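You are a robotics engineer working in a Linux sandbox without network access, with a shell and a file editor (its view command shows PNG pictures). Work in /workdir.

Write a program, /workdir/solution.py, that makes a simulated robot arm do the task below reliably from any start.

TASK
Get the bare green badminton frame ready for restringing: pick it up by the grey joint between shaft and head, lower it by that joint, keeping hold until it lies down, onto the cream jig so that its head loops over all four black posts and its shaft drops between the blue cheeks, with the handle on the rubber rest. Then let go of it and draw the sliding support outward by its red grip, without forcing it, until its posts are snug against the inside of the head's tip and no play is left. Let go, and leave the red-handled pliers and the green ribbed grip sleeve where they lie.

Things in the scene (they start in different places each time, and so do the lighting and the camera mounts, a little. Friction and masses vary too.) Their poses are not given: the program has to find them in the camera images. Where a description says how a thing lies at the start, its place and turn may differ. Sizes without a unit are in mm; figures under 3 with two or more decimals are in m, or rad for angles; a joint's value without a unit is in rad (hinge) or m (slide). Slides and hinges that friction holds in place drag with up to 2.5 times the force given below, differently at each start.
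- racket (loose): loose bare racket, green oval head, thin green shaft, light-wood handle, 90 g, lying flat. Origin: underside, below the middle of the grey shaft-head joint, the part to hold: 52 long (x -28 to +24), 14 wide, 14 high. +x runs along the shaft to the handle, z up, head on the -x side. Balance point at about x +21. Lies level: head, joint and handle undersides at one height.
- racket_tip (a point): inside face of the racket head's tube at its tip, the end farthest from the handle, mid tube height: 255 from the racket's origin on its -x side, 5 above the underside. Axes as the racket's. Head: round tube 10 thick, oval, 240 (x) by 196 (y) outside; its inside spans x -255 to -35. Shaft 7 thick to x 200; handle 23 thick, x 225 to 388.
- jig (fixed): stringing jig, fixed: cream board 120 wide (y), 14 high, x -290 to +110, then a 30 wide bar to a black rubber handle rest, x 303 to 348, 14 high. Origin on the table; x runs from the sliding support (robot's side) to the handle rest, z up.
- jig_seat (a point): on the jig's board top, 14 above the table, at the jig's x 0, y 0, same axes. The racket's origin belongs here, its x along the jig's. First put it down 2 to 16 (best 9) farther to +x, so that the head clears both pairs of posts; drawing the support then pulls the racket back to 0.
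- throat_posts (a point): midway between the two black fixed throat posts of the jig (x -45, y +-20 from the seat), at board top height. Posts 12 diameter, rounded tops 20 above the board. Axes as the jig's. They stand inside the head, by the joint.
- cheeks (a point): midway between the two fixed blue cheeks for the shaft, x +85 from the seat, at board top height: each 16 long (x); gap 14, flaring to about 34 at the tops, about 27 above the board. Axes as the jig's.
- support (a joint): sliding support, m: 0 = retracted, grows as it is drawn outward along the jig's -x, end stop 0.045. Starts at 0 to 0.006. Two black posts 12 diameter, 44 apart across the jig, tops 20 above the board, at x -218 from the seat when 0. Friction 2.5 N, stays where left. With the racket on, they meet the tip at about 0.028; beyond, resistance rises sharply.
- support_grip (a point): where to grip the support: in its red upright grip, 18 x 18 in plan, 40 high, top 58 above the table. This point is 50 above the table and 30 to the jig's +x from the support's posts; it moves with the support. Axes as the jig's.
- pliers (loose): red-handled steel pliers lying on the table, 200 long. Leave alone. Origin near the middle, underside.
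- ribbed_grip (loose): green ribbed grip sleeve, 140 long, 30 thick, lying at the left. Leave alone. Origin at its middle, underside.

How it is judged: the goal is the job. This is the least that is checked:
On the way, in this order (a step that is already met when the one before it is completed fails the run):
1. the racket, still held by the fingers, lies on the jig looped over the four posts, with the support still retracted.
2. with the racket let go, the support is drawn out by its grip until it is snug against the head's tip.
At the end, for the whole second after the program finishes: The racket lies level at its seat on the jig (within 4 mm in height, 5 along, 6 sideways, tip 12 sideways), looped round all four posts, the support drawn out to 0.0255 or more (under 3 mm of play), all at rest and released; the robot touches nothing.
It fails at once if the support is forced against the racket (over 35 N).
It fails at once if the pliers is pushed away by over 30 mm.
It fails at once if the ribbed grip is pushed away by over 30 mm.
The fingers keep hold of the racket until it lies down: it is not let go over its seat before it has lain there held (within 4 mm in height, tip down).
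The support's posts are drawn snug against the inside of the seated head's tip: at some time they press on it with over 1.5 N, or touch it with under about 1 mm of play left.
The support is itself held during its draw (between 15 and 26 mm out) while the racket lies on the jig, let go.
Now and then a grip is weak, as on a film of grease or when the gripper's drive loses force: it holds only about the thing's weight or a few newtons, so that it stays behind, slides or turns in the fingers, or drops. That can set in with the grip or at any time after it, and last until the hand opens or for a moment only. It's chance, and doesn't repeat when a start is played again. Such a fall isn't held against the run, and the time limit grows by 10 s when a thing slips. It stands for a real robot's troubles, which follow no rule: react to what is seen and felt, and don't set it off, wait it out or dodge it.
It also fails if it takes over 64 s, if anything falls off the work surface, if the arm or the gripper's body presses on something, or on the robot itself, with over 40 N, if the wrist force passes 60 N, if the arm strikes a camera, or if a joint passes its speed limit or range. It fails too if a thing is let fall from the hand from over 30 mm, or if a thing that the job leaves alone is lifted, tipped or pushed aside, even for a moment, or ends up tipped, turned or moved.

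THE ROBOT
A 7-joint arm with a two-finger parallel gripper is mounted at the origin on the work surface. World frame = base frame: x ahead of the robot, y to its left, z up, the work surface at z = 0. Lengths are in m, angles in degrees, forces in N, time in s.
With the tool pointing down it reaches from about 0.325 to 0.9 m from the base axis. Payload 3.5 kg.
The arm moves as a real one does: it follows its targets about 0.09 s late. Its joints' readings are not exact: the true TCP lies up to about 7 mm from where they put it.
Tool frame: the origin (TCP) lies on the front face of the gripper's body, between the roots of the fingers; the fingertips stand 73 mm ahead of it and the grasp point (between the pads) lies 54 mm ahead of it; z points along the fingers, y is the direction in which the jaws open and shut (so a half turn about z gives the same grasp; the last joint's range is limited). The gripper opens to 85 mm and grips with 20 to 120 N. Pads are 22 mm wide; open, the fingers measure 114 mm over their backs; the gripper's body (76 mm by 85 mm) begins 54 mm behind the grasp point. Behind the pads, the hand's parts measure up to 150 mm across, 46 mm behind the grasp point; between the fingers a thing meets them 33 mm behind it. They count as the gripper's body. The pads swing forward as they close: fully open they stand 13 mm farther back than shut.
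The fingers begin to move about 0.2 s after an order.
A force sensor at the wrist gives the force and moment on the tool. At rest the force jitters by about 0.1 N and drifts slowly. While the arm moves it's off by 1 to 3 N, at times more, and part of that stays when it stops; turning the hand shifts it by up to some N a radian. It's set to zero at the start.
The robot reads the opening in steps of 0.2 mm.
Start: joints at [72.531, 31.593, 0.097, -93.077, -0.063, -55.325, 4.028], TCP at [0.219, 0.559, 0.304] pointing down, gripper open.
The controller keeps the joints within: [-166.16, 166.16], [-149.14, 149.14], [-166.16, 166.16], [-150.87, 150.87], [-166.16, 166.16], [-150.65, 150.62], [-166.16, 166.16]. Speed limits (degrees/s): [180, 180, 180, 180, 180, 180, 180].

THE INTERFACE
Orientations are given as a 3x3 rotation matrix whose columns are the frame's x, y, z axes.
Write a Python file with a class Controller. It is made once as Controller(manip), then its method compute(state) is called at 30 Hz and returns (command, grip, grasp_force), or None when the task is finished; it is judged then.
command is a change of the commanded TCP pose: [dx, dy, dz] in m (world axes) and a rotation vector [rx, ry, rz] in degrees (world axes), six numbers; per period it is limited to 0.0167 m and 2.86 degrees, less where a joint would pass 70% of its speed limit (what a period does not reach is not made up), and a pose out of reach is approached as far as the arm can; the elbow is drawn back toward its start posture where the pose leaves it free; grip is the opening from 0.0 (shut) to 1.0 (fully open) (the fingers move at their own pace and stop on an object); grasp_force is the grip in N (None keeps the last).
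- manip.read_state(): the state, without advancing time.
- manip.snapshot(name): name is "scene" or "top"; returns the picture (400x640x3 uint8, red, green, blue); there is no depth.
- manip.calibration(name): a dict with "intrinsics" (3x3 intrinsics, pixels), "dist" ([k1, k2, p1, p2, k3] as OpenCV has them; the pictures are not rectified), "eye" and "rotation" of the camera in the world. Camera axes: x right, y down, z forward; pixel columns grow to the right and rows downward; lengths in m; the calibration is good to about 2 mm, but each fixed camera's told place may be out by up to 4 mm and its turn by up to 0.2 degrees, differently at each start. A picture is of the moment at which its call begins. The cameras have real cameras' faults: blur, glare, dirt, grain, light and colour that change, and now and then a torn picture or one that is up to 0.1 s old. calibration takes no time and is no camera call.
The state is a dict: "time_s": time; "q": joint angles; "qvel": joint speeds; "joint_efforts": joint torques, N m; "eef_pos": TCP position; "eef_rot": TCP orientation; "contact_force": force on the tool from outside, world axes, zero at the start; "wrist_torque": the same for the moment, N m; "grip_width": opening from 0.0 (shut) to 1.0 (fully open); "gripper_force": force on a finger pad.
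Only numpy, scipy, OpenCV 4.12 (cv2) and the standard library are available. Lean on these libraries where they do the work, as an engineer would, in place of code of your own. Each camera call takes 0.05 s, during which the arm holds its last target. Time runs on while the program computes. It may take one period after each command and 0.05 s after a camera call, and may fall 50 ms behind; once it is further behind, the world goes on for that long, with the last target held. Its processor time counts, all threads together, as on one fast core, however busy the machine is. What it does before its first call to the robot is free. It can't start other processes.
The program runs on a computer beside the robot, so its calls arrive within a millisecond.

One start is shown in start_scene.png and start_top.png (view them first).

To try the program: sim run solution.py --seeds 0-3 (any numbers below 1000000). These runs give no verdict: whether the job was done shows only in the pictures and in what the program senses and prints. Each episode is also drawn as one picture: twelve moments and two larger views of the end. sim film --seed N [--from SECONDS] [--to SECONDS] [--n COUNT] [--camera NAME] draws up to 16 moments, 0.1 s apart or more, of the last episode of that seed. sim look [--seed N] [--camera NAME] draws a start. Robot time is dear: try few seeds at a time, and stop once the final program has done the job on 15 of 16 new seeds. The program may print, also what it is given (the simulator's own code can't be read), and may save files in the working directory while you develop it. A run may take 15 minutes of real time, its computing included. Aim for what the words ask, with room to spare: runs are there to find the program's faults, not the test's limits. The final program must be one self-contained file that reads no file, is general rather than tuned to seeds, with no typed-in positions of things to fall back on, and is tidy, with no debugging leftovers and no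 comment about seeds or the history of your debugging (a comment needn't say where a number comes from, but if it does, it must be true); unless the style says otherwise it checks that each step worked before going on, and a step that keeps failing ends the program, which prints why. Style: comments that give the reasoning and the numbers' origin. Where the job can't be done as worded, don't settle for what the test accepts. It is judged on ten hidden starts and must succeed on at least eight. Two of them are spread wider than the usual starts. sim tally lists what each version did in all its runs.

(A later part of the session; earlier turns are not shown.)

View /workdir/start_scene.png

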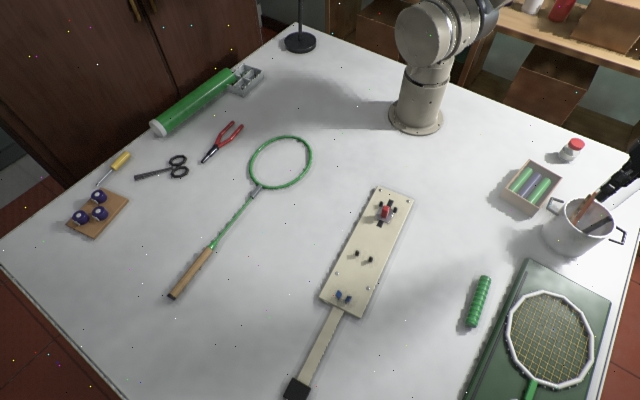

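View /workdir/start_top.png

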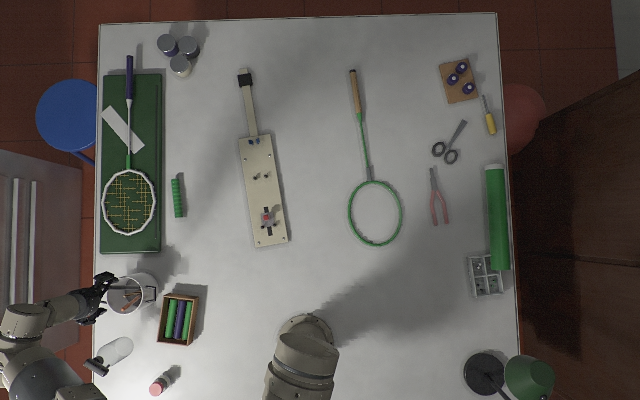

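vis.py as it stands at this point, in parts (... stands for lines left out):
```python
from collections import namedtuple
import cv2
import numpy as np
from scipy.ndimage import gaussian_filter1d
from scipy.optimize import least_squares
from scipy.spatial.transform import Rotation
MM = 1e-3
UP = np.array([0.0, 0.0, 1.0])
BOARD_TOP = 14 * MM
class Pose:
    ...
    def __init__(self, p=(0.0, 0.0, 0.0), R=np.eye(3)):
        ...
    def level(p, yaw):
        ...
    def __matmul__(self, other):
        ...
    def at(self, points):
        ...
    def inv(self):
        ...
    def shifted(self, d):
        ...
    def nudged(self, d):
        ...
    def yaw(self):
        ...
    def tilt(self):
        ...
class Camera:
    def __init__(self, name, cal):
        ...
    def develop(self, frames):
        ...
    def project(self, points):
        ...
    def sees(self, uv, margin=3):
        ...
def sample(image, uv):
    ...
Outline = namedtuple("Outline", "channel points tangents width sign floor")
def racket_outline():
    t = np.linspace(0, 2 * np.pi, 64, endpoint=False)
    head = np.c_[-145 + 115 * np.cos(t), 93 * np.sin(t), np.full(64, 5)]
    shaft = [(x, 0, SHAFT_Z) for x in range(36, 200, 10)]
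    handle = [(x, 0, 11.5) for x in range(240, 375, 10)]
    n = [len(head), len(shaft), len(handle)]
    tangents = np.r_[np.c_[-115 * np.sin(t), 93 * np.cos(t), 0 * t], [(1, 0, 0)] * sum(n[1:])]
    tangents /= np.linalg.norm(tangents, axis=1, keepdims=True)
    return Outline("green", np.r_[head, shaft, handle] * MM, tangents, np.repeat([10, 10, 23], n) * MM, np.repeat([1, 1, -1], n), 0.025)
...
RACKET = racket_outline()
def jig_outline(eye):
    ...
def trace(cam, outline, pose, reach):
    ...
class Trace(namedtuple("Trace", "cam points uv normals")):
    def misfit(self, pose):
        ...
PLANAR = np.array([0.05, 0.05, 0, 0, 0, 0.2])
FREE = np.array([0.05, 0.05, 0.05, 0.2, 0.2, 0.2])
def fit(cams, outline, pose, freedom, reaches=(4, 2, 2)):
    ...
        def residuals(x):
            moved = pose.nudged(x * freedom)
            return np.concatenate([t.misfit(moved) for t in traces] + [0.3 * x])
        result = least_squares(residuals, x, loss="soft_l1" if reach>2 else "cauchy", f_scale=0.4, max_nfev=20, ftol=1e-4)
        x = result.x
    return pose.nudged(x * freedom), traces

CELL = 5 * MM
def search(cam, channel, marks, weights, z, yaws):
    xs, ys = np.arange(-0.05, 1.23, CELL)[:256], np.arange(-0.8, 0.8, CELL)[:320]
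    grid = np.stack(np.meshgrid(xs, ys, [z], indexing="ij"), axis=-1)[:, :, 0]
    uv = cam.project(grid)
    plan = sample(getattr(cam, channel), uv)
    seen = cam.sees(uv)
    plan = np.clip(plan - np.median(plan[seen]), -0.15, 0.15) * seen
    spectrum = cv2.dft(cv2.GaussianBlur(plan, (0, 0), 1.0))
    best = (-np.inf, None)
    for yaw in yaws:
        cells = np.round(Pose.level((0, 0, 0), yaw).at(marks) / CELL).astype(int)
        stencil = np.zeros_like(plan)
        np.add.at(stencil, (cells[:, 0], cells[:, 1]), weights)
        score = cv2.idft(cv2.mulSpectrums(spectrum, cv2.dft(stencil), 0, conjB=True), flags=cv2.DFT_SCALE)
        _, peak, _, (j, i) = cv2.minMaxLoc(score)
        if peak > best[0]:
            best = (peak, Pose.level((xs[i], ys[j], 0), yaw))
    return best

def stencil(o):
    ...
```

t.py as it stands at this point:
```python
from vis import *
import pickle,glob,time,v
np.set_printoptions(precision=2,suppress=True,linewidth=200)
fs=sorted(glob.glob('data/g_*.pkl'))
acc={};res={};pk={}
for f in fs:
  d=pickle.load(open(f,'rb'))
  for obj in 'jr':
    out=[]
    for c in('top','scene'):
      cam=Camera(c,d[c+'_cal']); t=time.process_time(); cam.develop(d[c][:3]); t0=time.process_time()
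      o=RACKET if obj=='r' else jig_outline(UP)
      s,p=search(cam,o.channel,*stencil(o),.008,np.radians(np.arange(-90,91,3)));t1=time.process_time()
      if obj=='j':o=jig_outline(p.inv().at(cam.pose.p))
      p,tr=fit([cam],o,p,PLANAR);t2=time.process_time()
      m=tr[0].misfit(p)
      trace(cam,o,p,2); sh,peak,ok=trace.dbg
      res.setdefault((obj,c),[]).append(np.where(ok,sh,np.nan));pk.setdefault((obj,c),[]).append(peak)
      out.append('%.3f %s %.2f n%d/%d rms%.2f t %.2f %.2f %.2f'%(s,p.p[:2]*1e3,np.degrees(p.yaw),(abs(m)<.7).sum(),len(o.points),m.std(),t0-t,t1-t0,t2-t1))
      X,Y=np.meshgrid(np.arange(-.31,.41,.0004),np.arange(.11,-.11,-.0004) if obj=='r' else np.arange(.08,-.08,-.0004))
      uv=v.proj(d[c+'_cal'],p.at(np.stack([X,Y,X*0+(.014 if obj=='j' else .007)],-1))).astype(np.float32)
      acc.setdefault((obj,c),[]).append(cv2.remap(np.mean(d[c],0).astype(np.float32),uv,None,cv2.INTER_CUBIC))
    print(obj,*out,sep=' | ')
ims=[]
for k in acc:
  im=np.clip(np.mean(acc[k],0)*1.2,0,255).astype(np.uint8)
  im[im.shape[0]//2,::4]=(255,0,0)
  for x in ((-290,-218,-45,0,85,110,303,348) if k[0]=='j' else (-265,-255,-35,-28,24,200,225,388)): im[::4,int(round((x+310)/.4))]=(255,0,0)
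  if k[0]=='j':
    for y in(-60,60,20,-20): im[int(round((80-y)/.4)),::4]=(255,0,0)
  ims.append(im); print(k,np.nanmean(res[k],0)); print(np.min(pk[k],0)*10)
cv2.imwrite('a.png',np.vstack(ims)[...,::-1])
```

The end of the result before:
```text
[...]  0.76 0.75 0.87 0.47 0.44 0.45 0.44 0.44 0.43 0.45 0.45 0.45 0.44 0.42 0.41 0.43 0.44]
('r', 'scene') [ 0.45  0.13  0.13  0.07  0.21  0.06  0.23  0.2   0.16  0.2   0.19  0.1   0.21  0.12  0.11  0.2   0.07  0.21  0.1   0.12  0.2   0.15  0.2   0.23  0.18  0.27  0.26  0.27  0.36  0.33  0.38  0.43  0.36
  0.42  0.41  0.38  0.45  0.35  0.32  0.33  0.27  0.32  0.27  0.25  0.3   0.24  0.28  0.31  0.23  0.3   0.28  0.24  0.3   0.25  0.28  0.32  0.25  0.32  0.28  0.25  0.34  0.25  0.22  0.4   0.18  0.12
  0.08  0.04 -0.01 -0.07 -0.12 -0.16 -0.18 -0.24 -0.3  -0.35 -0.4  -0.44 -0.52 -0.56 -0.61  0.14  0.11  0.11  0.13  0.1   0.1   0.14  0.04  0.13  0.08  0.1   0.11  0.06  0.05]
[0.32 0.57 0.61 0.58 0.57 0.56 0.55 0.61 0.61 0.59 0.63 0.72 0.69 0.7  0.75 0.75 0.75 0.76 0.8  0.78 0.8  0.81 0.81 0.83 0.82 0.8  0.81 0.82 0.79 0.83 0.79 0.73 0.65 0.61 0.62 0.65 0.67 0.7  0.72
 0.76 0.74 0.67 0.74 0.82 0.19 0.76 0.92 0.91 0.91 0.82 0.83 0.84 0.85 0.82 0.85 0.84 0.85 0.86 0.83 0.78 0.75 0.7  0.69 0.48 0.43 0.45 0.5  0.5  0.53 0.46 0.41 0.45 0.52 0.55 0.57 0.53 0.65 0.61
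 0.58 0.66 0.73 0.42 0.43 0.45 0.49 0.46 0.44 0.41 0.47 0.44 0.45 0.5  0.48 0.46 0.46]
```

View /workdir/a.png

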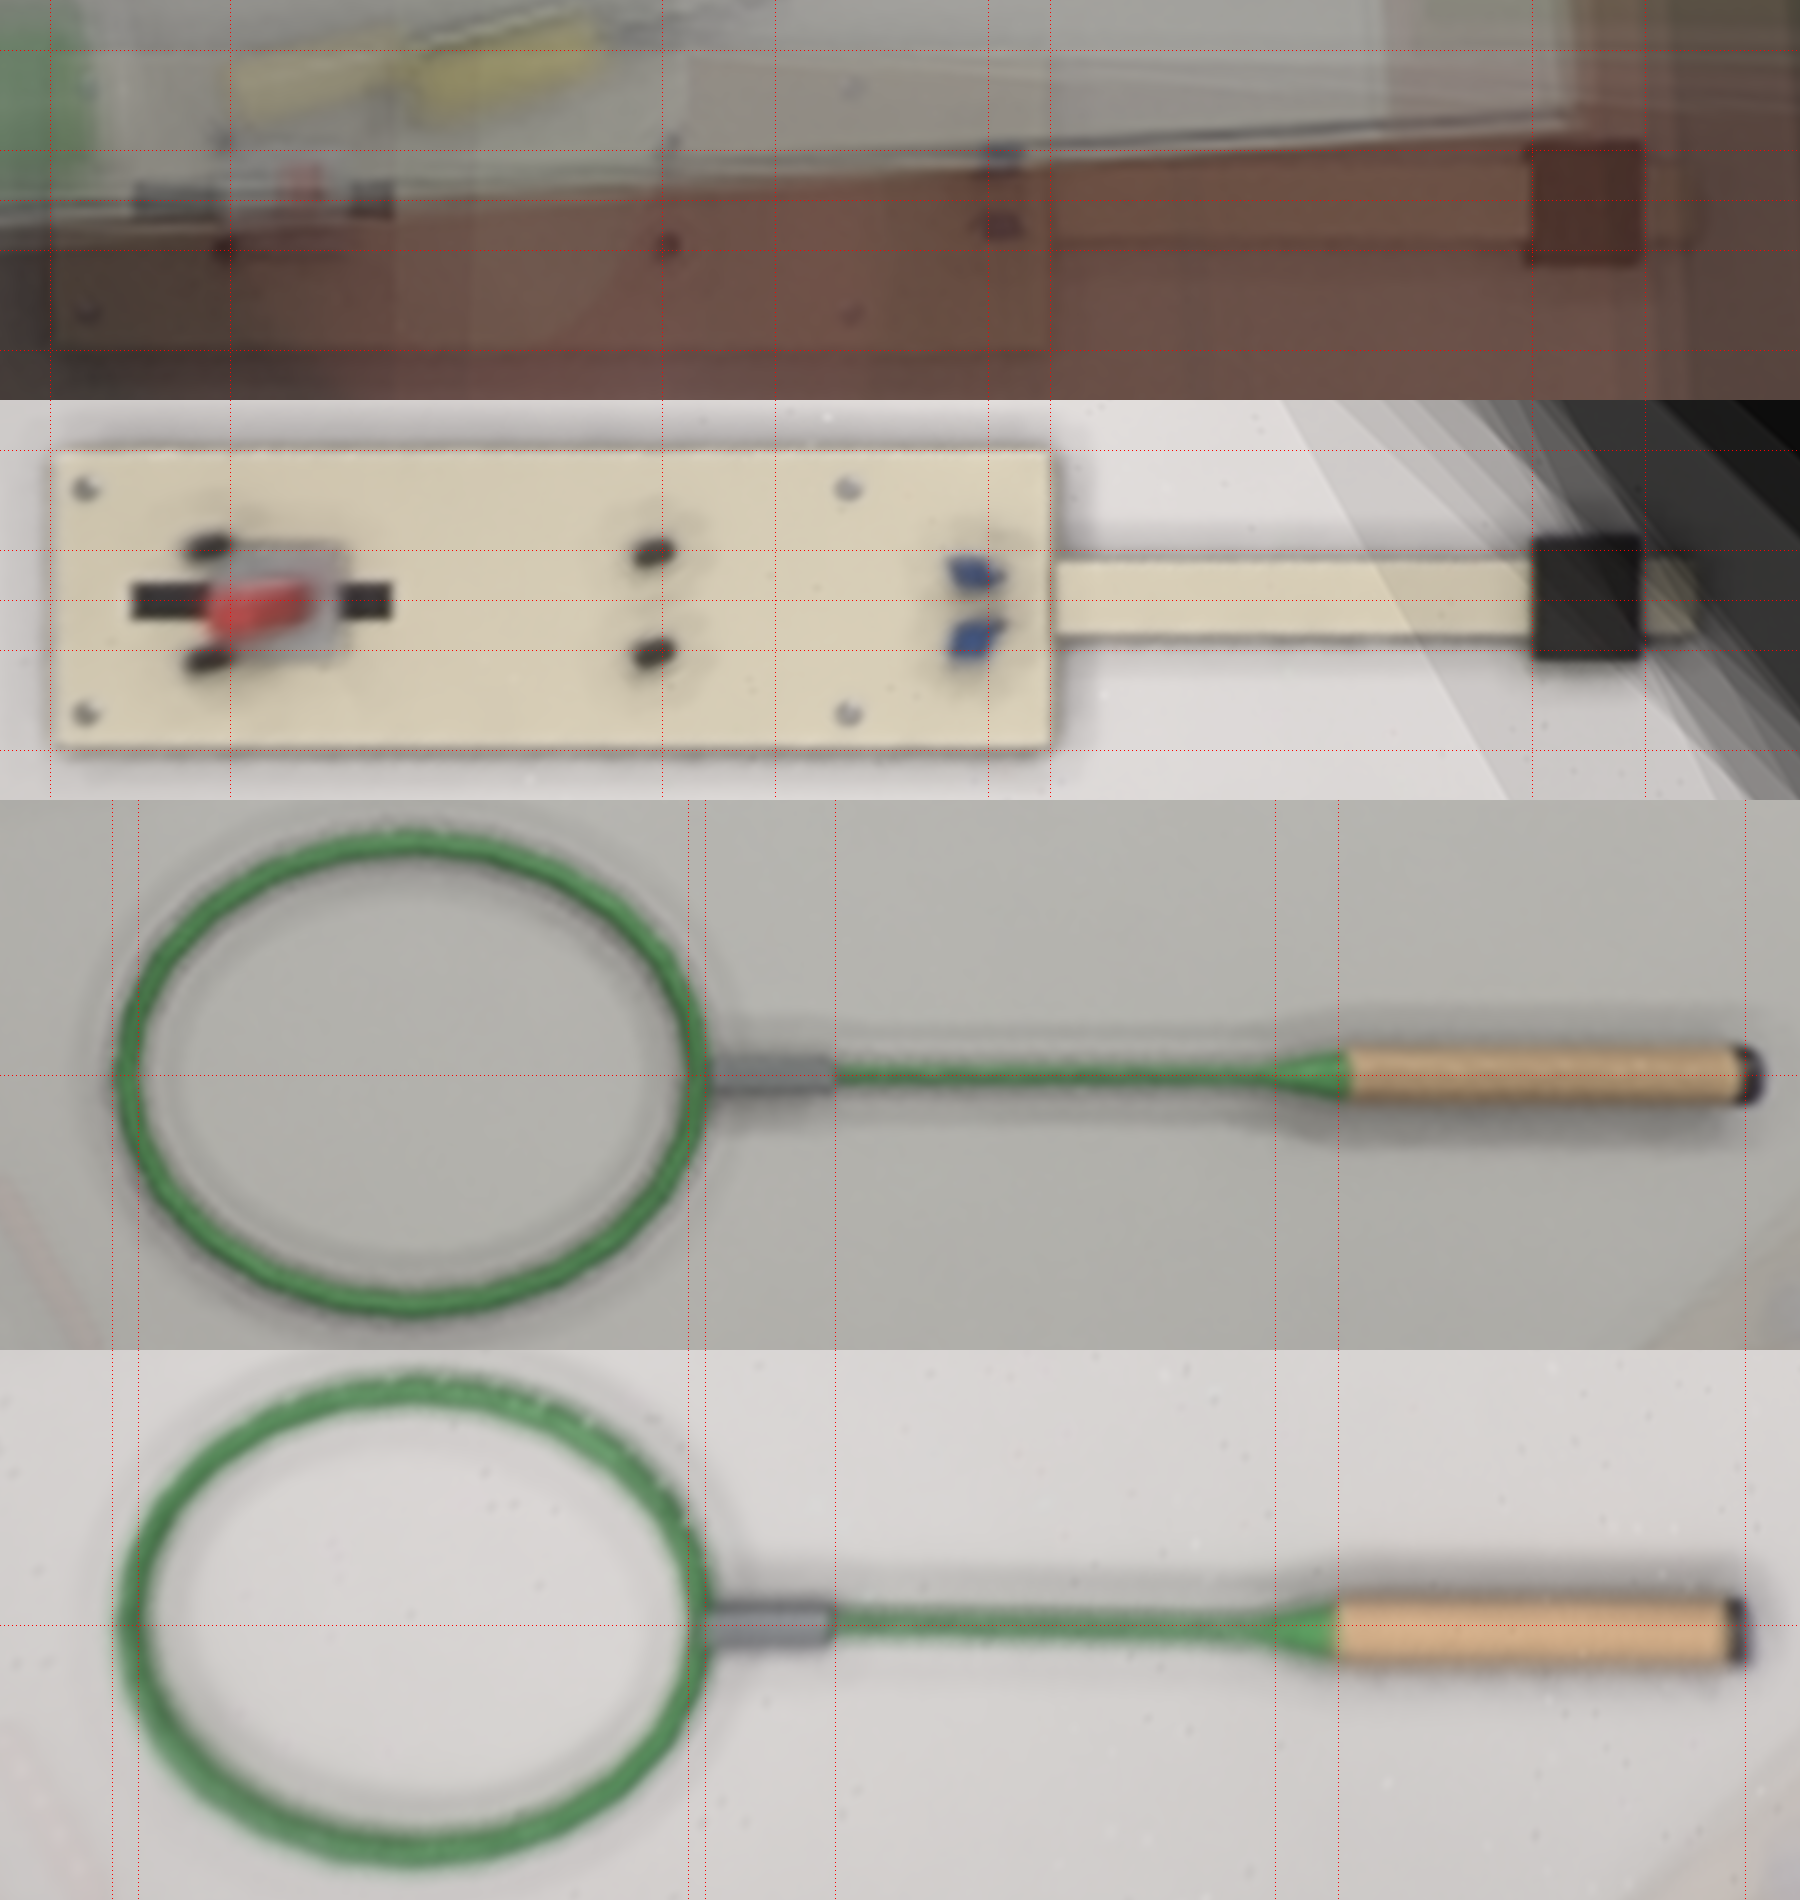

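```bash
cd /workdir; python3 - <<'E'
s=open('vis.py').read()
s=s.replace("-145 + 115 * np.cos(t), 93 * np.sin(t)","-145 + 114.3 * np.cos(t), 92.4 * np.sin(t)").replace("(x, 0, SHAFT_Z)","(x, 0, 5 + 6.5 * x / 200)")
i=s.index('def search')
s=s[:i]+'''def search(cam, outline, z, yaws):
    xs, ys = CELL * np.arange(256), CELL * np.arange(-160, 160)
    grid = np.stack(np.meshgrid(xs, ys, [z], indexing="ij"), axis=-1)[:, :, 0]
    uv = cam.project(grid)
    plan = sample(getattr(cam, outline.channel), uv)
    seen = cam.sees(uv)
    plan = np.clip(plan - np.median(plan[seen]), -0.15, 0.15) * seen
    spectrum = cv2.dft(cv2.GaussianBlur(plan, (0, 0), 1.0))
    in_reach = cv2.inRange(np.hypot(grid[..., 0], grid[..., 1]), 0.3, 0.9)
    best = (-np.inf, None)
    for yaw in yaws:
        scores = []
        for marks, weights in stencils(outline):
            cells = np.round(Pose.level((0, 0, 0), yaw).at(marks) / CELL).astype(int)
            stencil = np.zeros_like(plan)
            np.add.at(stencil, (cells[:, 0], cells[:, 1]), weights)
            scores.append(cv2.idft(cv2.mulSpectrums(spectrum, cv2.dft(stencil), 0, conjB=True), flags=cv2.DFT_SCALE))
        _, peak, _, (j, i) = cv2.minMaxLoc(np.min(scores, axis=0) + np.mean(scores, axis=0), in_reach)
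        if peak > best[0]:
            best = (peak, Pose.level((xs[i], ys[j], 0), yaw))
    return best

def stencils(o):
    left = np.cross(UP, o.tangents)
    if o.width.any():
        side = left * (o.width[:, None] / 2 + 12 * MM)
        taps = [(o.points, o.sign), (o.points + side, -o.sign / 2), (o.points - side, -o.sign / 2)]
        parts = [o.points[:, 0] < 0, o.points[:, 0] > 0]
    else:
        taps = [(o.points + 9 * MM * left, o.sign), (o.points - 9 * MM * left, -o.sign)]
        parts = [o.tangents[:, 0] > 0.5, o.tangents[:, 0] < -0.5, abs(o.tangents[:, 0]) < 0.5]
    return [(np.concatenate([p[part] for p, _ in taps]), np.concatenate([w[part] for _, w in taps]) / part.sum()) for part in parts]
'''
open('vis.py','w').write(s)
s=open('t.py').read()
s=s.replace("search(cam,o.channel,*stencil(o),","search(cam,o,").replace("print(np.min(pk[k],0)*10)","")
s+='''
tiles=[]
for k in (('j','top'),('j','scene')):
  for im in acc[k]:
    im=np.clip(im*190/np.median(im),0,255).astype(np.uint8); im[200,::4]=(255,0,0)
    for x in (-45,85,-188): im[::4,int((x+310)/.4)]=(255,0,0)
    tiles.append(np.hstack([im[110:290,110:410],im[110:290,610:710],im[110:290,920:1070]]))
tiles.append(tiles[0]*0)
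cv2.imwrite('b.png',np.vstack([np.hstack(tiles[i:i+3]) for i in range(0,33,3)])[...,::-1])
'''
open('t.py','w').write(s)
E
python3 t.py | grep -v "^r |"
```

View /workdir/b.png

```text
j | 0.158 [633.1  222.42] -3.97 n163/163 rms0.13 t 0.04 0.11 0.01 | 0.152 [627.18 226.2 ] -4.27 n162/163 rms0.22 t 0.06 0.20 0.01
j | 0.145 [643.54 105.04] 10.48 n162/163 rms0.11 t 0.13 0.14 0.02 | 0.178 [651.6   97.71] 10.44 n163/163 rms0.13 t 0.08 0.26 0.01
j | 0.157 [621.8  266.32] -7.10 n163/163 rms0.15 t 0.08 0.16 0.01 | 0.181 [615.6  264.15] -6.91 n161/163 rms0.25 t 0.07 0.24 0.01
j | 0.134 [627.06 279.37] -7.64 n163/163 rms0.16 t 0.06 0.22 0.01 | 0.174 [631.11 277.15] -7.87 n153/163 rms0.31 t 0.08 0.16 0.01
j | 0.092 [632.16  70.04] -8.04 n129/163 rms0.22 t 0.05 0.13 0.01 | 0.177 [635.26  69.12] -7.90 n157/163 rms0.30 t 0.05 0.27 0.01
j | 0.154 [602.9  207.71] 6.91 n158/163 rms0.30 t 0.08 0.17 0.01 | 0.167 [596.38 209.39] 7.11 n113/163 rms0.60 t 0.07 0.24 0.01
j | 0.164 [631.74 143.59] -6.89 n156/163 rms0.32 t 0.07 0.10 0.01 | 0.189 [627.65 148.47] -6.90 n157/163 rms0.28 t 0.08 0.23 0.01
j | 0.146 [571.6  273.14] -2.92 n154/163 rms0.25 t 0.07 0.17 0.01 | 0.182 [571.86 270.74] -2.68 n124/163 rms0.68 t 0.08 0.24 0.01
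j | 0.136 [582.14 192.14] -8.38 n163/163 rms0.14 t 0.08 0.15 0.01 | 0.184 [572.17 190.37] -8.47 n143/163 rms0.48 t 0.08 0.25 0.01
j | 0.159 [548.51 303.14] -5.08 n156/163 rms0.23 t 0.03 0.11 0.01 | 0.181 [552.85 300.37] -5.11 n153/163 rms0.26 t 0.08 0.23 0.01
j | 0.167 [626.91 193.56] 3.08 n163/163 rms0.13 t 0.08 0.14 0.01 | 0.186 [628.19 196.84] 3.13 n155/163 rms0.33 t 0.08 0.23 0.01
j | 0.159 [640.01 231.03] 7.16 n163/163 rms0.13 t 0.07 0.19 0.01 | 0.157 [644.62 233.19] 7.19 n144/163 rms0.34 t 0.08 0.24 0.01
j | 0.162 [626.52 140.96] 8.80 n163/163 rms0.16 t 0.05 0.10 0.01 | 0.193 [631.01 141.17] 8.66 n130/163 rms0.49 t 0.06 0.26 0.01
j | 0.151 [574.06 258.03] -3.29 n142/163 rms0.30 t 0.08 0.15 0.01 | 0.180 [568.23 253.3 ] -3.50 n145/163 rms0.43 t 0.08 0.22 0.01
j | 0.169 [668.55 117.81] -5.68 n163/163 rms0.13 t 0.07 0.21 0.01 | 0.184 [670.26 120.8 ] -5.82 n160/163 rms0.22 t 0.08 0.19 0.01
j | 0.180 [635.93 150.44] -1.08 n159/163 rms0.23 t 0.08 0.16 0.01 | 0.191 [640.14 151.41] -1.03 n155/163 rms0.31 t 0.04 0.29 0.01
('j', 'top') [ 0.18  0.18  0.3   0.18  0.28  0.27  0.29  0.17  0.21  0.27  0.24  0.21  0.19  0.26  0.27  0.19  0.23  0.24  0.27  0.25  0.24  0.23  0.25  0.25  0.29  0.29  0.27  0.28  0.31  0.26  0.24  0.27  0.24
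  0.3   0.26  0.22  0.26  0.25  0.27  0.16  0.2   0.3   0.23  0.24  0.19  0.31  0.41  0.31  0.3   0.27  0.22  0.23  0.28  0.26  0.26  0.21  0.21  0.1   0.03  0.21  0.27  0.27  0.27  0.22  0.27  0.29
  0.3   0.25  0.19  0.14  0.16  0.2   0.21  0.28  0.23  0.17  0.2   0.19  0.23  0.25  0.21  0.18  0.22  0.26  0.23  0.25  0.21  0.22  0.21  0.16  0.2   0.25  0.17  0.26  0.18  0.09 -0.08  0.11  0.15
 -0.06  0.03  0.01 -0.04 -0.06 -0.06  0.03 -0.02 -0.05 -0.04 -0.13 -0.06  0.02  0.02  0.07 -0.12 -0.17 -0.03 -0.03  0.03  0.17  0.1   0.14  0.13  0.16  0.17  0.23  0.26  0.21  0.23  0.16  0.18  0.19
  0.12  0.24  0.2   0.13  0.18  0.19  0.14  0.14  0.26 -0.02  0.12  0.11  0.18  0.19  0.12  0.13  0.11  0.11  0.16  0.15  0.15  0.15  0.13  0.17  0.1   0.09  0.15  0.15  0.13  0.1   0.08]
('j', 'scene') [-0.14 -0.2  -0.16 -0.18 -0.09 -0.22 -0.14 -0.21 -0.34 -0.24 -0.13 -0.13 -0.26 -0.22 -0.19 -0.17 -0.22 -0.28 -0.23 -0.25 -0.24 -0.21 -0.14 -0.1  -0.07  0.08 -0.27 -0.03 -0.14 -0.14 -0.17 -0.17 -0.08
 -0.07 -0.17 -0.01 -0.15 -0.24 -0.22 -0.35 -0.13 -0.18 -0.25 -0.07 -0.09 -0.24 -0.25 -0.1  -0.22  0.05 -0.12 -0.09 -0.2  -0.08 -0.17 -0.19 -0.11 -0.14 -0.23 -0.18 -0.1  -0.02 -0.04 -0.03  0.05  0.
 -0.03 -0.03 -0.05 -0.08 -0.12 -0.15 -0.11 -0.07 -0.09 -0.08 -0.1  -0.13 -0.11 -0.1  -0.07 -0.04 -0.07 -0.1  -0.12 -0.1  -0.11 -0.1  -0.13 -0.1  -0.04 -0.   -0.09 -0.15 -0.14 -0.1  -0.08 -0.02  0.02
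 -0.02  0.37  0.34  0.22  0.33  0.37  0.34  0.31  0.34  0.29  0.06  0.09  0.53  0.5   0.45  0.35  0.52  0.56  0.56  0.7  -0.24 -0.03 -0.17 -0.25 -0.37 -0.22 -0.26 -0.28 -0.24 -0.19 -0.3  -0.42 -0.41
 -0.29 -0.14 -0.26 -0.28 -0.32 -0.1  -0.35 -0.28 -0.03 -0.36 -0.12 -0.12 -0.09 -0.04 -0.11 -0.03 -0.08 -0.09 -0.11 -0.15 -0.15 -0.07 -0.01 -0.05 -0.11 -0.09 -0.11 -0.08 -0.06 -0.08 -0.23]
('r', 'top') [ 0.06  0.06  0.01 -0.    0.12 -0.03  0.03  0.05 -0.05  0.08  0.01 -0.02  0.09 -0.02  0.02  0.04 -0.07  0.05  0.01 -0.06  0.07 -0.04  0.03  0.04 -0.05  0.05  0.05 -0.01  0.09 -0.03  0.04  0.1  -0.02
  0.11  0.08  0.05  0.12 -0.01  0.02  0.06 -0.04  0.04 -0.01 -0.04  0.06 -0.05  0.01  0.   -0.09  0.04  0.01 -0.09  0.06 -0.05  0.02  0.04 -0.04  0.06  0.05  0.    0.12  0.04  0.03  0.06 -0.01  0.
  0.   -0.01  0.   -0.01  0.01 -0.   -0.    0.05  0.02  0.05  0.05  0.06  0.05  0.04  0.06 -0.04 -0.07 -0.03 -0.05 -0.06 -0.03  0.01 -0.01 -0.05  0.    0.04 -0.02  0.04 -0.05]
('r', 'scene') [ 0.3   0.01  0.01 -0.03  0.12 -0.03  0.16  0.13  0.09  0.13  0.13  0.03  0.14  0.05  0.03  0.11 -0.02  0.11  0.    0.    0.07  0.02  0.04  0.07  0.    0.07  0.06  0.05  0.14  0.1   0.14  0.19  0.12
  0.18  0.16  0.14  0.21  0.11  0.09  0.1   0.04  0.09  0.04  0.02  0.08  0.01  0.06  0.09  0.    0.07  0.05  0.02  0.08  0.02  0.06  0.1   0.03  0.11  0.07  0.06  0.15  0.07  0.06  0.26 -0.06 -0.06
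 -0.05 -0.03 -0.02 -0.03 -0.02 -0.    0.03  0.03  0.03  0.04  0.04  0.07  0.05  0.06  0.08  0.04  0.01  0.01  0.03 -0.01 -0.    0.03 -0.06  0.02 -0.03 -0.01 -0.   -0.05 -0.07]
```

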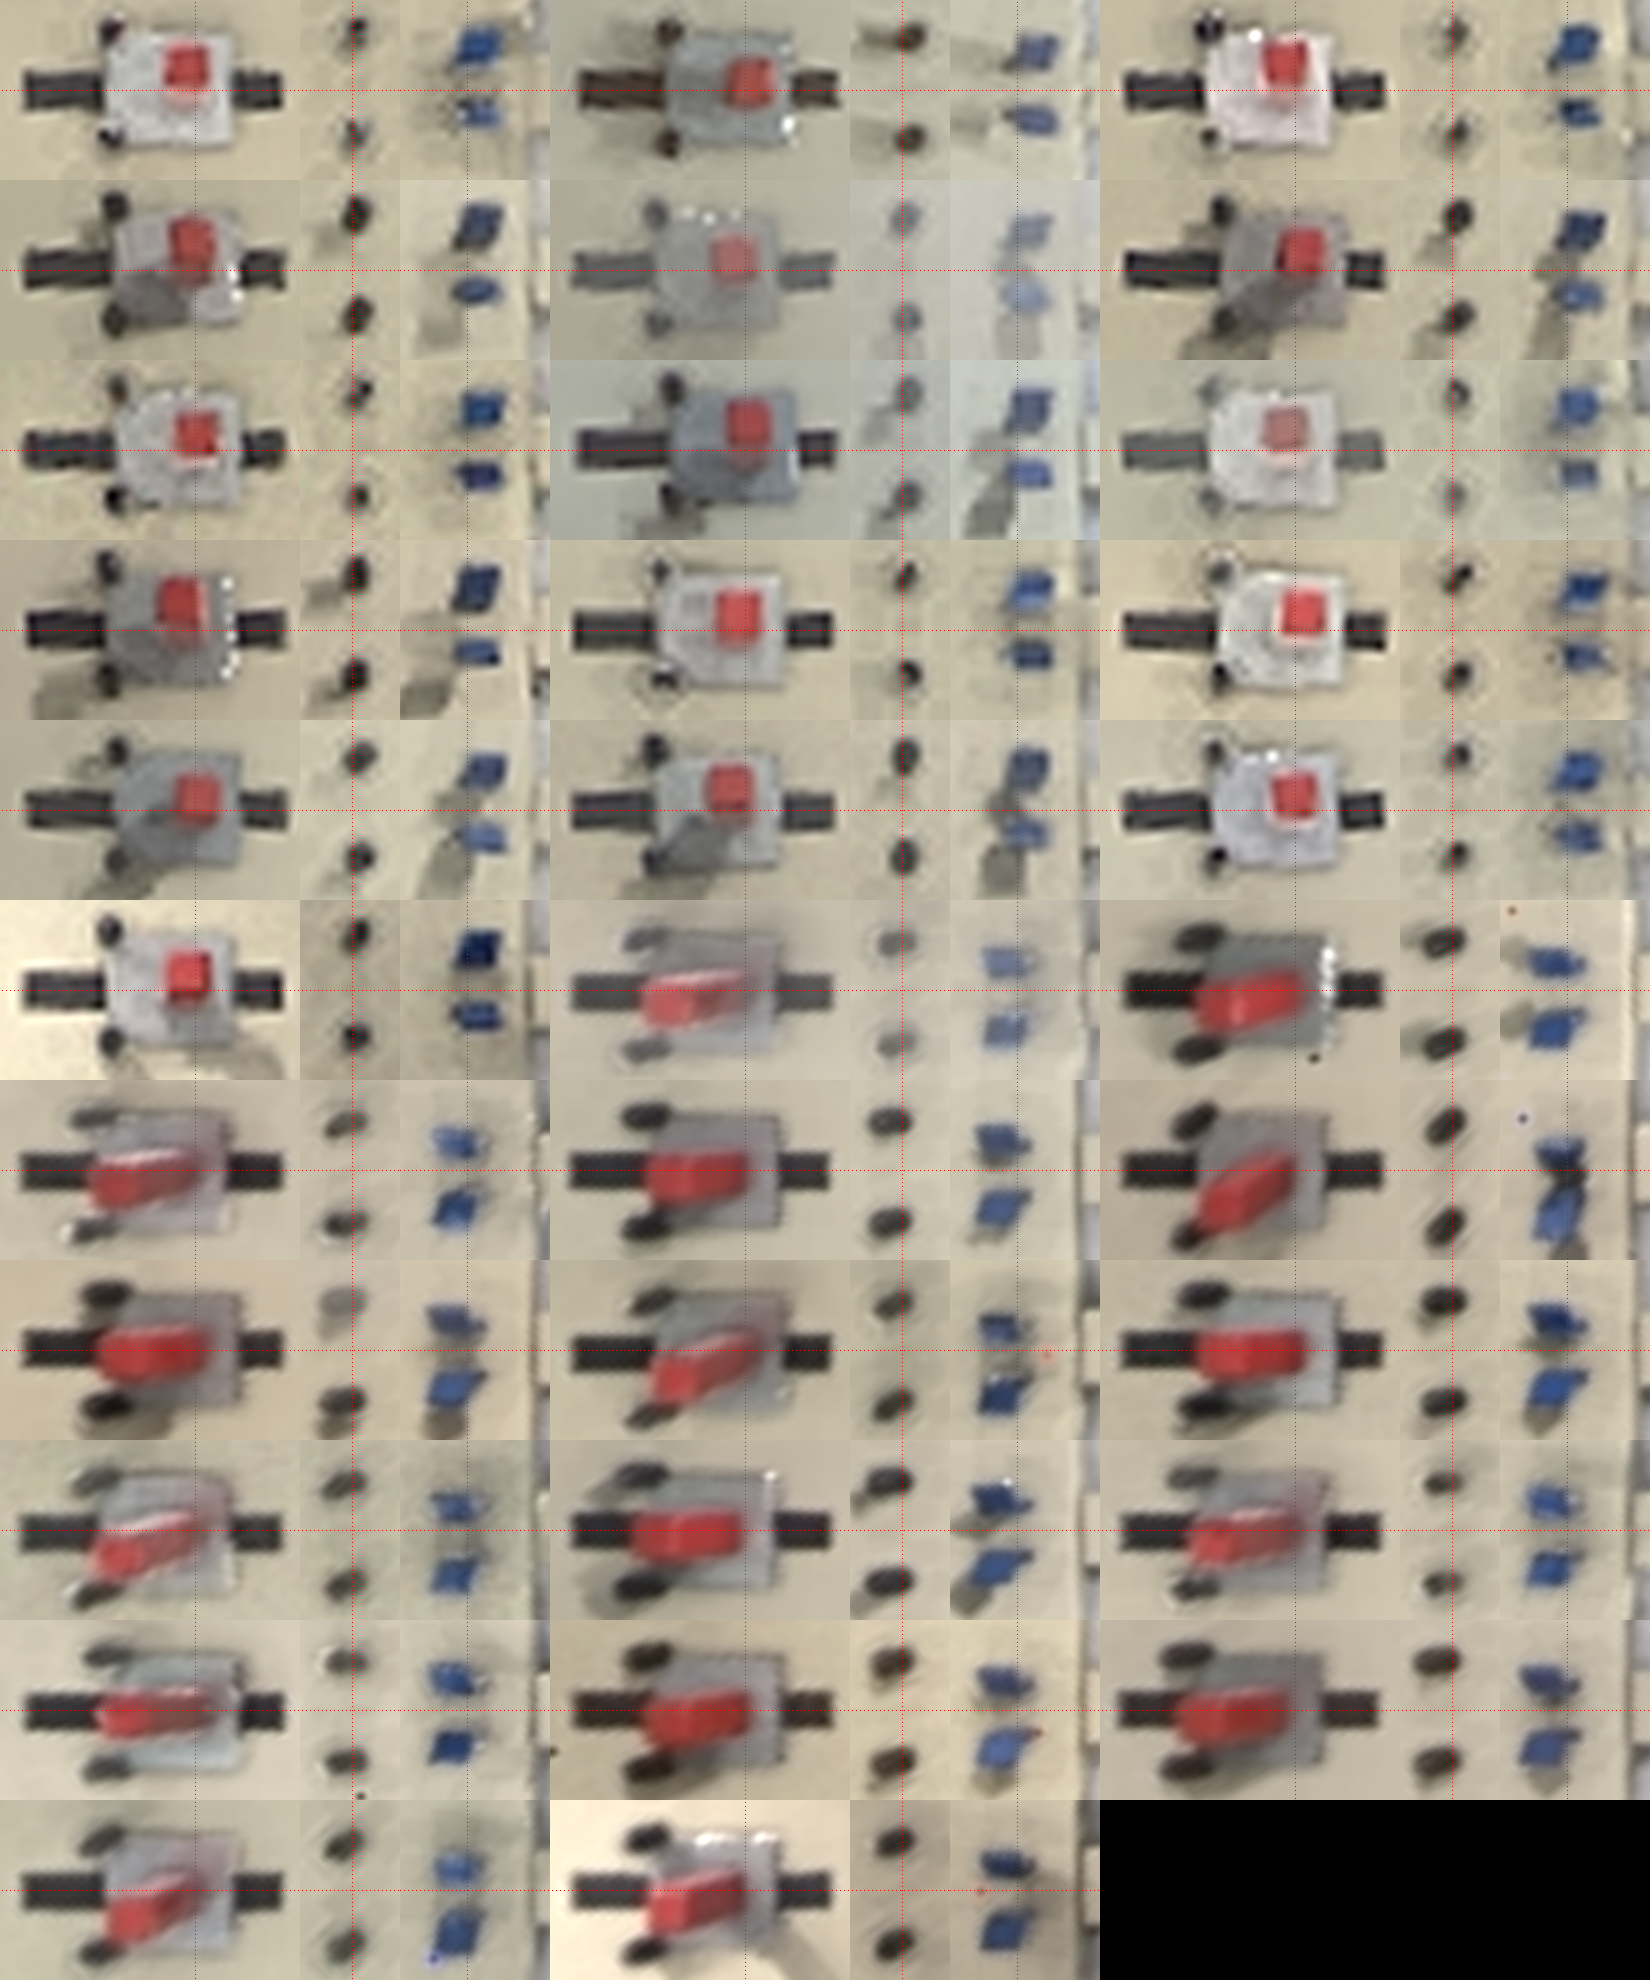

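```bash
cd /workdir; cp vis.py ex.py; cat >> ex.py <<'E'

import pickle
DT=1/30
DOWN=np.diag([1.,-1,-1])
class Controller:
    def __init__(s,m):
        s.m=m; s.cams=[Camera(c,m.calibration(c)) for c in('top','scene')]
        s.gen=s.job(); s.grip=1.; s.force=60; s.log=[]; s.pics=[]; s.tag=''
    def compute(s,st):
        s.st=st
        try: c=next(s.gen)
        except StopIteration:
            pickle.dump(dict(log=s.log,pics=s.pics,cal={c:s.m.calibration(c) for c in('top','scene')}),open('/workdir/data/ex.pkl','wb')); return None
        s.log.append((s.tag,st,s.cmd.p.copy(),s.grip))
        return c,s.grip,s.force
    def look(s,tag):
        fr={c.name:[s.m.snapshot(c.name) for _ in range(3)] for c in s.cams}
        for c in s.cams:c.develop(fr[c.name])
        s.pics.append((tag,s.st,fr))
    def step(s,p):
        d=np.r_[p.p-s.cmd.p,Rotation.from_matrix(p.R@s.cmd.R.T).as_rotvec(degrees=True)]; s.cmd=p; return d
    def wait(s,t):
        for _ in range(round(t/DT)): yield np.zeros(6)
    def hand(s): return Pose(s.st['eef_pos'],s.st['eef_rot'])
    def move(s,g,v=.45):
        a=s.cmd; d=np.r_[g.p-a.p,Rotation.from_matrix(g.R@a.R.T).as_rotvec()]
        L=np.linalg.norm(d[:3]);A=np.linalg.norm(d[3:])
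        n=int(max(1.57*L/v,1.57*A/1.4,np.sqrt(5*L/1.0),.2)/DT)+1
        for i in range(1,n+1): yield s.step(a.nudged(d*(1-np.cos(np.pi*i/n))/2))
        yield from s.wait(.3)
        print(s.tag,'t %.1f err'%s.st['time_s'],(s.hand().p-s.cmd.p)*1e3,Rotation.from_matrix(s.hand().R@s.cmd.R.T).as_rotvec(degrees=True),s.st['contact_force'])
    def touch(s,d,L,v,F):
        f0=s.st['contact_force'].copy()
        for i in range(int(L/v/DT)):
            if (f0-s.st['contact_force'])@d>F: break
            yield s.step(s.cmd.shifted(d*v*DT))
        print(s.tag,'touch',s.hand().p*1e3,s.cmd.p*1e3,s.st['contact_force']-f0,s.st['grip_width']*85)
        yield from s.wait(.3)
        print('   after',s.hand().p*1e3,s.st['contact_force']-f0,s.st['grip_width']*85)
    def job(s):
        np.set_printoptions(precision=2,suppress=True)
        s.cmd=s.hand(); s.look('start')
        J=[];Rk=[]
        for c in s.cams:
            y=np.radians(np.arange(-60,61,3))
            p=search(c,jig_outline(UP),.008,y)[1]; J.append(fit([c],jig_outline(p.inv().at(c.pose.p)),p,PLANAR)[0])
        jig=Pose.level((J[0].p+J[1].p)/2,(J[0].yaw+J[1].yaw)/2)
        for c,j in zip(s.cams,J): c.pose=jig@j.inv()@c.pose
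        r=fit(s.cams,RACKET,search(s.cams[0],RACKET,.008,y)[1],PLANAR)[0]
        def show(t,p): print(t,p.p*1e3,Rotation.from_matrix(p.R).as_euler('xyz',degrees=True))
        show('jig',jig);show('r',r);show('r6',fit(s.cams,RACKET,r,FREE)[0])
        s.tag='go'; s.grip=14/85
        yield from s.move(r@Pose((-.12,0,.3),DOWN))
        for w in (14,45,60):
            s.grip=w/85; s.tag='t%d'%w
            yield from s.move(r@Pose((-.12,0,.083),DOWN)); yield from s.wait(.3)
            yield from s.touch(-UP,.03,.008,4)
            s.look(s.tag)
            yield from s.move(s.cmd.shifted(UP*.004))
        s.grip=45/85; s.tag='pick'
        yield from s.move(r@Pose((-.12,0,.11),DOWN))
        yield from s.move(r@Pose((.008,0,.11),DOWN)); s.look('hover')
        yield from s.move(r@Pose((.008,0,.08),DOWN))
        yield from s.touch(-UP,.03,.012,4); s.look('at')
        yield from s.move(Pose(s.hand().p+UP*.005,s.cmd.R))
        s.grip=0; s.tag='close'; yield from s.wait(1.); print(s.st['grip_width']*85,s.st['gripper_force'],s.st['contact_force'])
        s.look('closed'); r=fit(s.cams,RACKET,r,FREE)[0]; h=s.hand().inv()@r; show('inhand',h.inv()@Pose(R=DOWN))
        s.tag='lift'; yield from s.move(s.cmd.shifted(UP*.08))
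        for z in (None,.08,.045):
            if z:
                s.tag='carry%g'%z; yield from s.move(jig@Pose((.009,0,z))@h.inv(),.3)
            s.look(s.tag); r,tr=fit(s.cams,RACKET,s.hand()@h,FREE); h=s.hand().inv()@r; show('inhand',h.inv()@Pose(R=DOWN)); print([(abs(t.misfit(r))<.7).sum() for t in tr])
        s.tag='place'; yield from s.touch(-UP,.04,.015,4)
        s.look('placed'); r,tr=fit(s.cams,RACKET,s.hand()@h,FREE); show('onjig',jig.inv()@r)
        s.grip=40/85; yield from s.wait(.7)
        s.tag='tosupport'; yield from s.move(s.cmd.shifted(UP*.07)); s.grip=45/85
        G=jig@Pose.level((-.191,0,.155),np.pi/2)@Pose(R=DOWN)
        yield from s.move(G); s.look('sup0'); r,tr=fit(s.cams,RACKET,r,FREE); show('onjig',jig.inv()@r)
        yield from s.move(G.shifted(-UP*.043)); s.look('sup1')
        s.tag='close2'; s.force=20
        for i in range(45):
            s.grip=(45-i)/85; yield np.zeros(6)
        yield from s.wait(.5)
        s.tag='draw'; yield from s.touch(-jig.R[:,0],.04,.008,11)
        s.look('drawn')
        s.tag='open'; s.grip=45/85; yield from s.wait(.7)
        yield from s.move(s.cmd.shifted(UP*.07)); s.look('end'); r,tr=fit(s.cams,RACKET,r,FREE); show('onjig',jig.inv()@r)
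E
sim run ex.py --seeds 0
```

```text
seed 0: stopped at 42.44 s: the program stopped with an error, or used up its computing time (42.44 s, 0.28 s of it while the program computed)
  peaks (forces smoothed over 0.04 s; joint_speed as a share of its limit): {'wrist_N': 18.66, 'joint_speed': 0.3}
  printed:
    Traceback (most recent call last):
      File "/workdir/ex.py", line 197, in compute
        try: c=next(s.gen)
               ~~~~^^^^^^^
    StopIteration
    
    During handling of the above exception, another exception occurred:
    
    Traceback (most recent call last):
      File "/workdir/ex.py", line 199, in compute
        pickle.dump(dict(log=s.log,pics=s.pics,cal={c:s.m.calibration(c) for c in('top','scene')}),open('/workdir/data/ex.pkl','wb')); return None
        ~~~~~~~~~~~^^^^^^^^^^^^^^^^^^^^^^^^^^^^^^^^^^^^^^^^^^^^^^^^^^^^^^^^^^^^^^^^^^^^^^^^^^^^^^^^^^^^^^^^^^^^^^^^^^^^^^^^^^^^^^^^^^
    OSError: [Errno 27] File too large
    jig [577.04 191.29   0.  ] [ 0.    0.   -8.42]
    r [ 664.02 -162.73    0.  ] [0.  0.  0.6]
    r6 [ 664.02 -162.65    0.33] [-0.21 -0.1   0.62]
    go t 3.7 err [0.88 0.27 0.43] [-0.07  0.03  0.02] [ 1.49 -1.65 -0.37]
    t14 t 5.0 err [ 1.76 -0.55  1.32] [-0.14 -0.13 -0.02] [ 1.52 -2.23 -0.18]
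    t14 touch [ 545.06 -164.48   73.57] [ 544.03 -163.99   72.6 ] [-0.57  1.15  7.71] 14.014051522248243
       after [ 545.1  -164.48   73.51] [-1.72  2.91 14.97] 14.014051522248243
    t14 t 7.8 err [ 0.9  -0.46 -0.09] [-0.1   0.   -0.04] [ 1.97 -1.5  -0.2 ]
    t45 t 8.3 err [ 1.19 -0.48  0.79] [-0.11 -0.05 -0.03] [ 1.65 -2.02  0.18]
    t45 touch [ 545.06 -164.48   71.19] [ 544.03 -163.99   70.2 ] [-0.93  1.43  6.57] 45.067915690866506
       after [ 545.07 -164.48   71.14] [-1.27  2.11 12.41] 45.067915690866506
    t45 t 11.3 err [ 1.01 -0.48  0.03] [-0.11 -0.01 -0.04] [ 1.61 -1.7  -0.43]
    t60 t 11.9 err [ 1.26 -0.5   0.75] [-0.11 -0.06 -0.04] [ 1.64 -2.24 -0.34]
    t60 touch [ 545.04 -164.48   68.31] [ 544.03 -163.99   67.  ] [-1.36  1.93  9.07] 60.03747072599532
       after [ 545.06 -164.47   68.27] [-1.88  2.25 14.07] 60.03747072599532
    t60 t 15.3 err [ 0.99 -0.4  -0.01] [-0.1  -0.01 -0.03] [ 1.57 -1.86 -0.04]
    pick t 16.1 err [ 0.65 -0.51 -0.12] [-0.1   0.05 -0.05] [ 1.71 -1.72 -0.03]
    pick t 17.2 err [ 0.7  -0.53  0.19] [-0.12  0.03 -0.04] [ 1.97 -1.84 -0.3 ]
    pick t 18.2 err [ 1.26 -0.62  0.55] [-0.12 -0.05 -0.04] [ 1.24 -2.04 -0.41]
    pick touch [ 673.15 -163.17   71.44] [ 672.02 -162.64   69.6 ] [-0.75  0.83  8.85] 45.067915690866506
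       after [ 673.23 -163.15   71.39] [-2.72  2.58 15.98] 45.067915690866506
    pick t 20.2 err [ 1.11 -0.45  0.1 ] [-0.1  -0.03 -0.04] [ 1.7  -1.59  0.03]
    11.943793911007026 63.44328045845032 [ 1.87 -1.45  3.88]
    inhand [11.08  6.79 77.14] [-0.38  0.1   0.3 ]
    lift t 22.4 err [ 0.77 -0.25 -0.62] [-0.05  0.05 -0.05] [ 1.88 -1.52 -1.05]
    inhand [10.87  6.67 75.91] [-0.21  0.17  0.34]
    [np.int64(58), np.int64(75)]
    carry0.08 t 25.0 err [ 1.31 -0.79  0.09] [-0.12  0.   -0.09] [ 2.03 -2.32 -0.89]
    inhand [ 6.16  4.03 75.44] [ 0.57 -0.1   0.42]
    [np.int64(82), np.int64(52)]
    carry0.045 t 26.0 err [ 1.2  -0.23  0.44] [-0.07 -0.02 -0.05] [ 1.72 -2.35 -0.28]
    inhand [ 6.29  4.69 75.81] [-0.25  0.18  0.44]
    [np.int64(83), np.int64(49)]
    place touch [593.69 192.62  90.71] [592.62 193.06  88.94] [-1.84  0.09  6.1 ] 11.943793911007026
       after [593.75 192.63  90.65] [-3.9   1.17 16.98] 11.943793911007026
    onjig [10.09  0.04 14.55] [ 0.61  0.15 -0.04]
    tosupport t 30.6 err [ 0.78 -0.73 -0.37] [-0.16  0.06 -0.05] [ 1.84 -2.36 -0.1 ]
    tosupport t 32.7 err [ 1.45 -0.37  0.53] [ 0.04 -0.17 -0.03] [-0.66 -0.13  0.07]
    onjig [10.59  0.01 14.22] [0.21 0.2  0.  ]
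    tosupport t 33.7 err [ 1.57 -0.03  0.8 ] [ 0.08 -0.22 -0.04] [-0.69 -0.04 -0.44]
    draw touch [360.59 222.79 112.25] [357.23 223.84 112.  ] [10.7  -6.71 -5.11] 17.517564402810304
       after [360.31 222.78 112.3 ] [12.58 -6.96 -9.85] 17.517564402810304
    open t 42.1 err [ 0.42 -0.78 -0.44] [-0.07 -0.02 -0.06] [-0.75  0.05 -0.43]
    onjig [-0.63 -0.36 14.89] [0.33 0.05 0.06]
seed 0 drawn, picture: /workdir/pics/film_17_0.png
1 run
```

View /workdir/pics/film_17_0.png

```bash
cd /workdir; ls -la data/ex.pkl; python3 -c "import matplotlib; print(matplotlib.__version__)"; python3 - <<'E'
import pickle
u=pickle._Unpickler(open('data/ex.pkl','rb'))
try:u.load()
except Exception as e: print(repr(e))
tup=[v for v in u.memo.values() if isinstance(v,tuple) and len(v) in(3,4) and isinstance(v[0],str) and isinstance(v[1],dict)]
log=[t for t in tup if len(t)==4]; pics=[t for t in tup if len(t)==3]
print(len(log),[p[0] for p in pics])
pickle.dump(dict(log=log,pics=pics),open('data/ex2.pkl','wb'))
E
```

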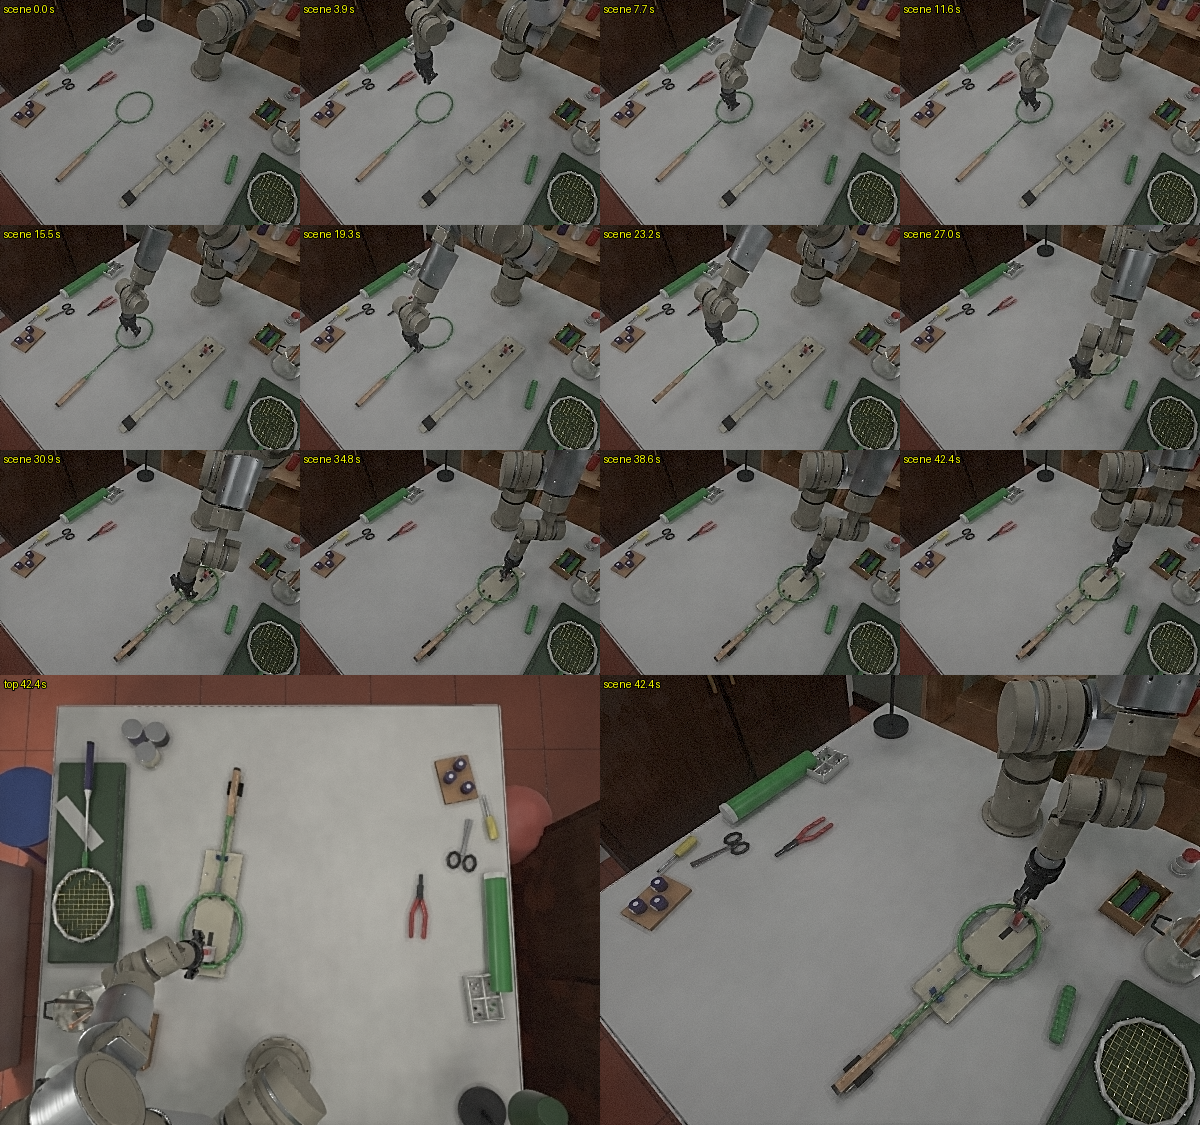

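```text
-rw-r--r-- 1 agent agent 67108864 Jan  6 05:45 data/ex.pkl
EOFError()
1130 ['start', 't14', 't45', 't60', 'hover', 'at', 'closed', 'lift', 'carry0.08', 'carry0.045', 'placed', 'sup0', 'sup1', 'drawn']
Traceback (most recent call last):
  File "<string>", line 1, in <module>
    import matplotlib; print(matplotlib.__version__)
    ^^^^^^^^^^^^^^^^^
ModuleNotFoundError: No module named 'matplotlib'
```

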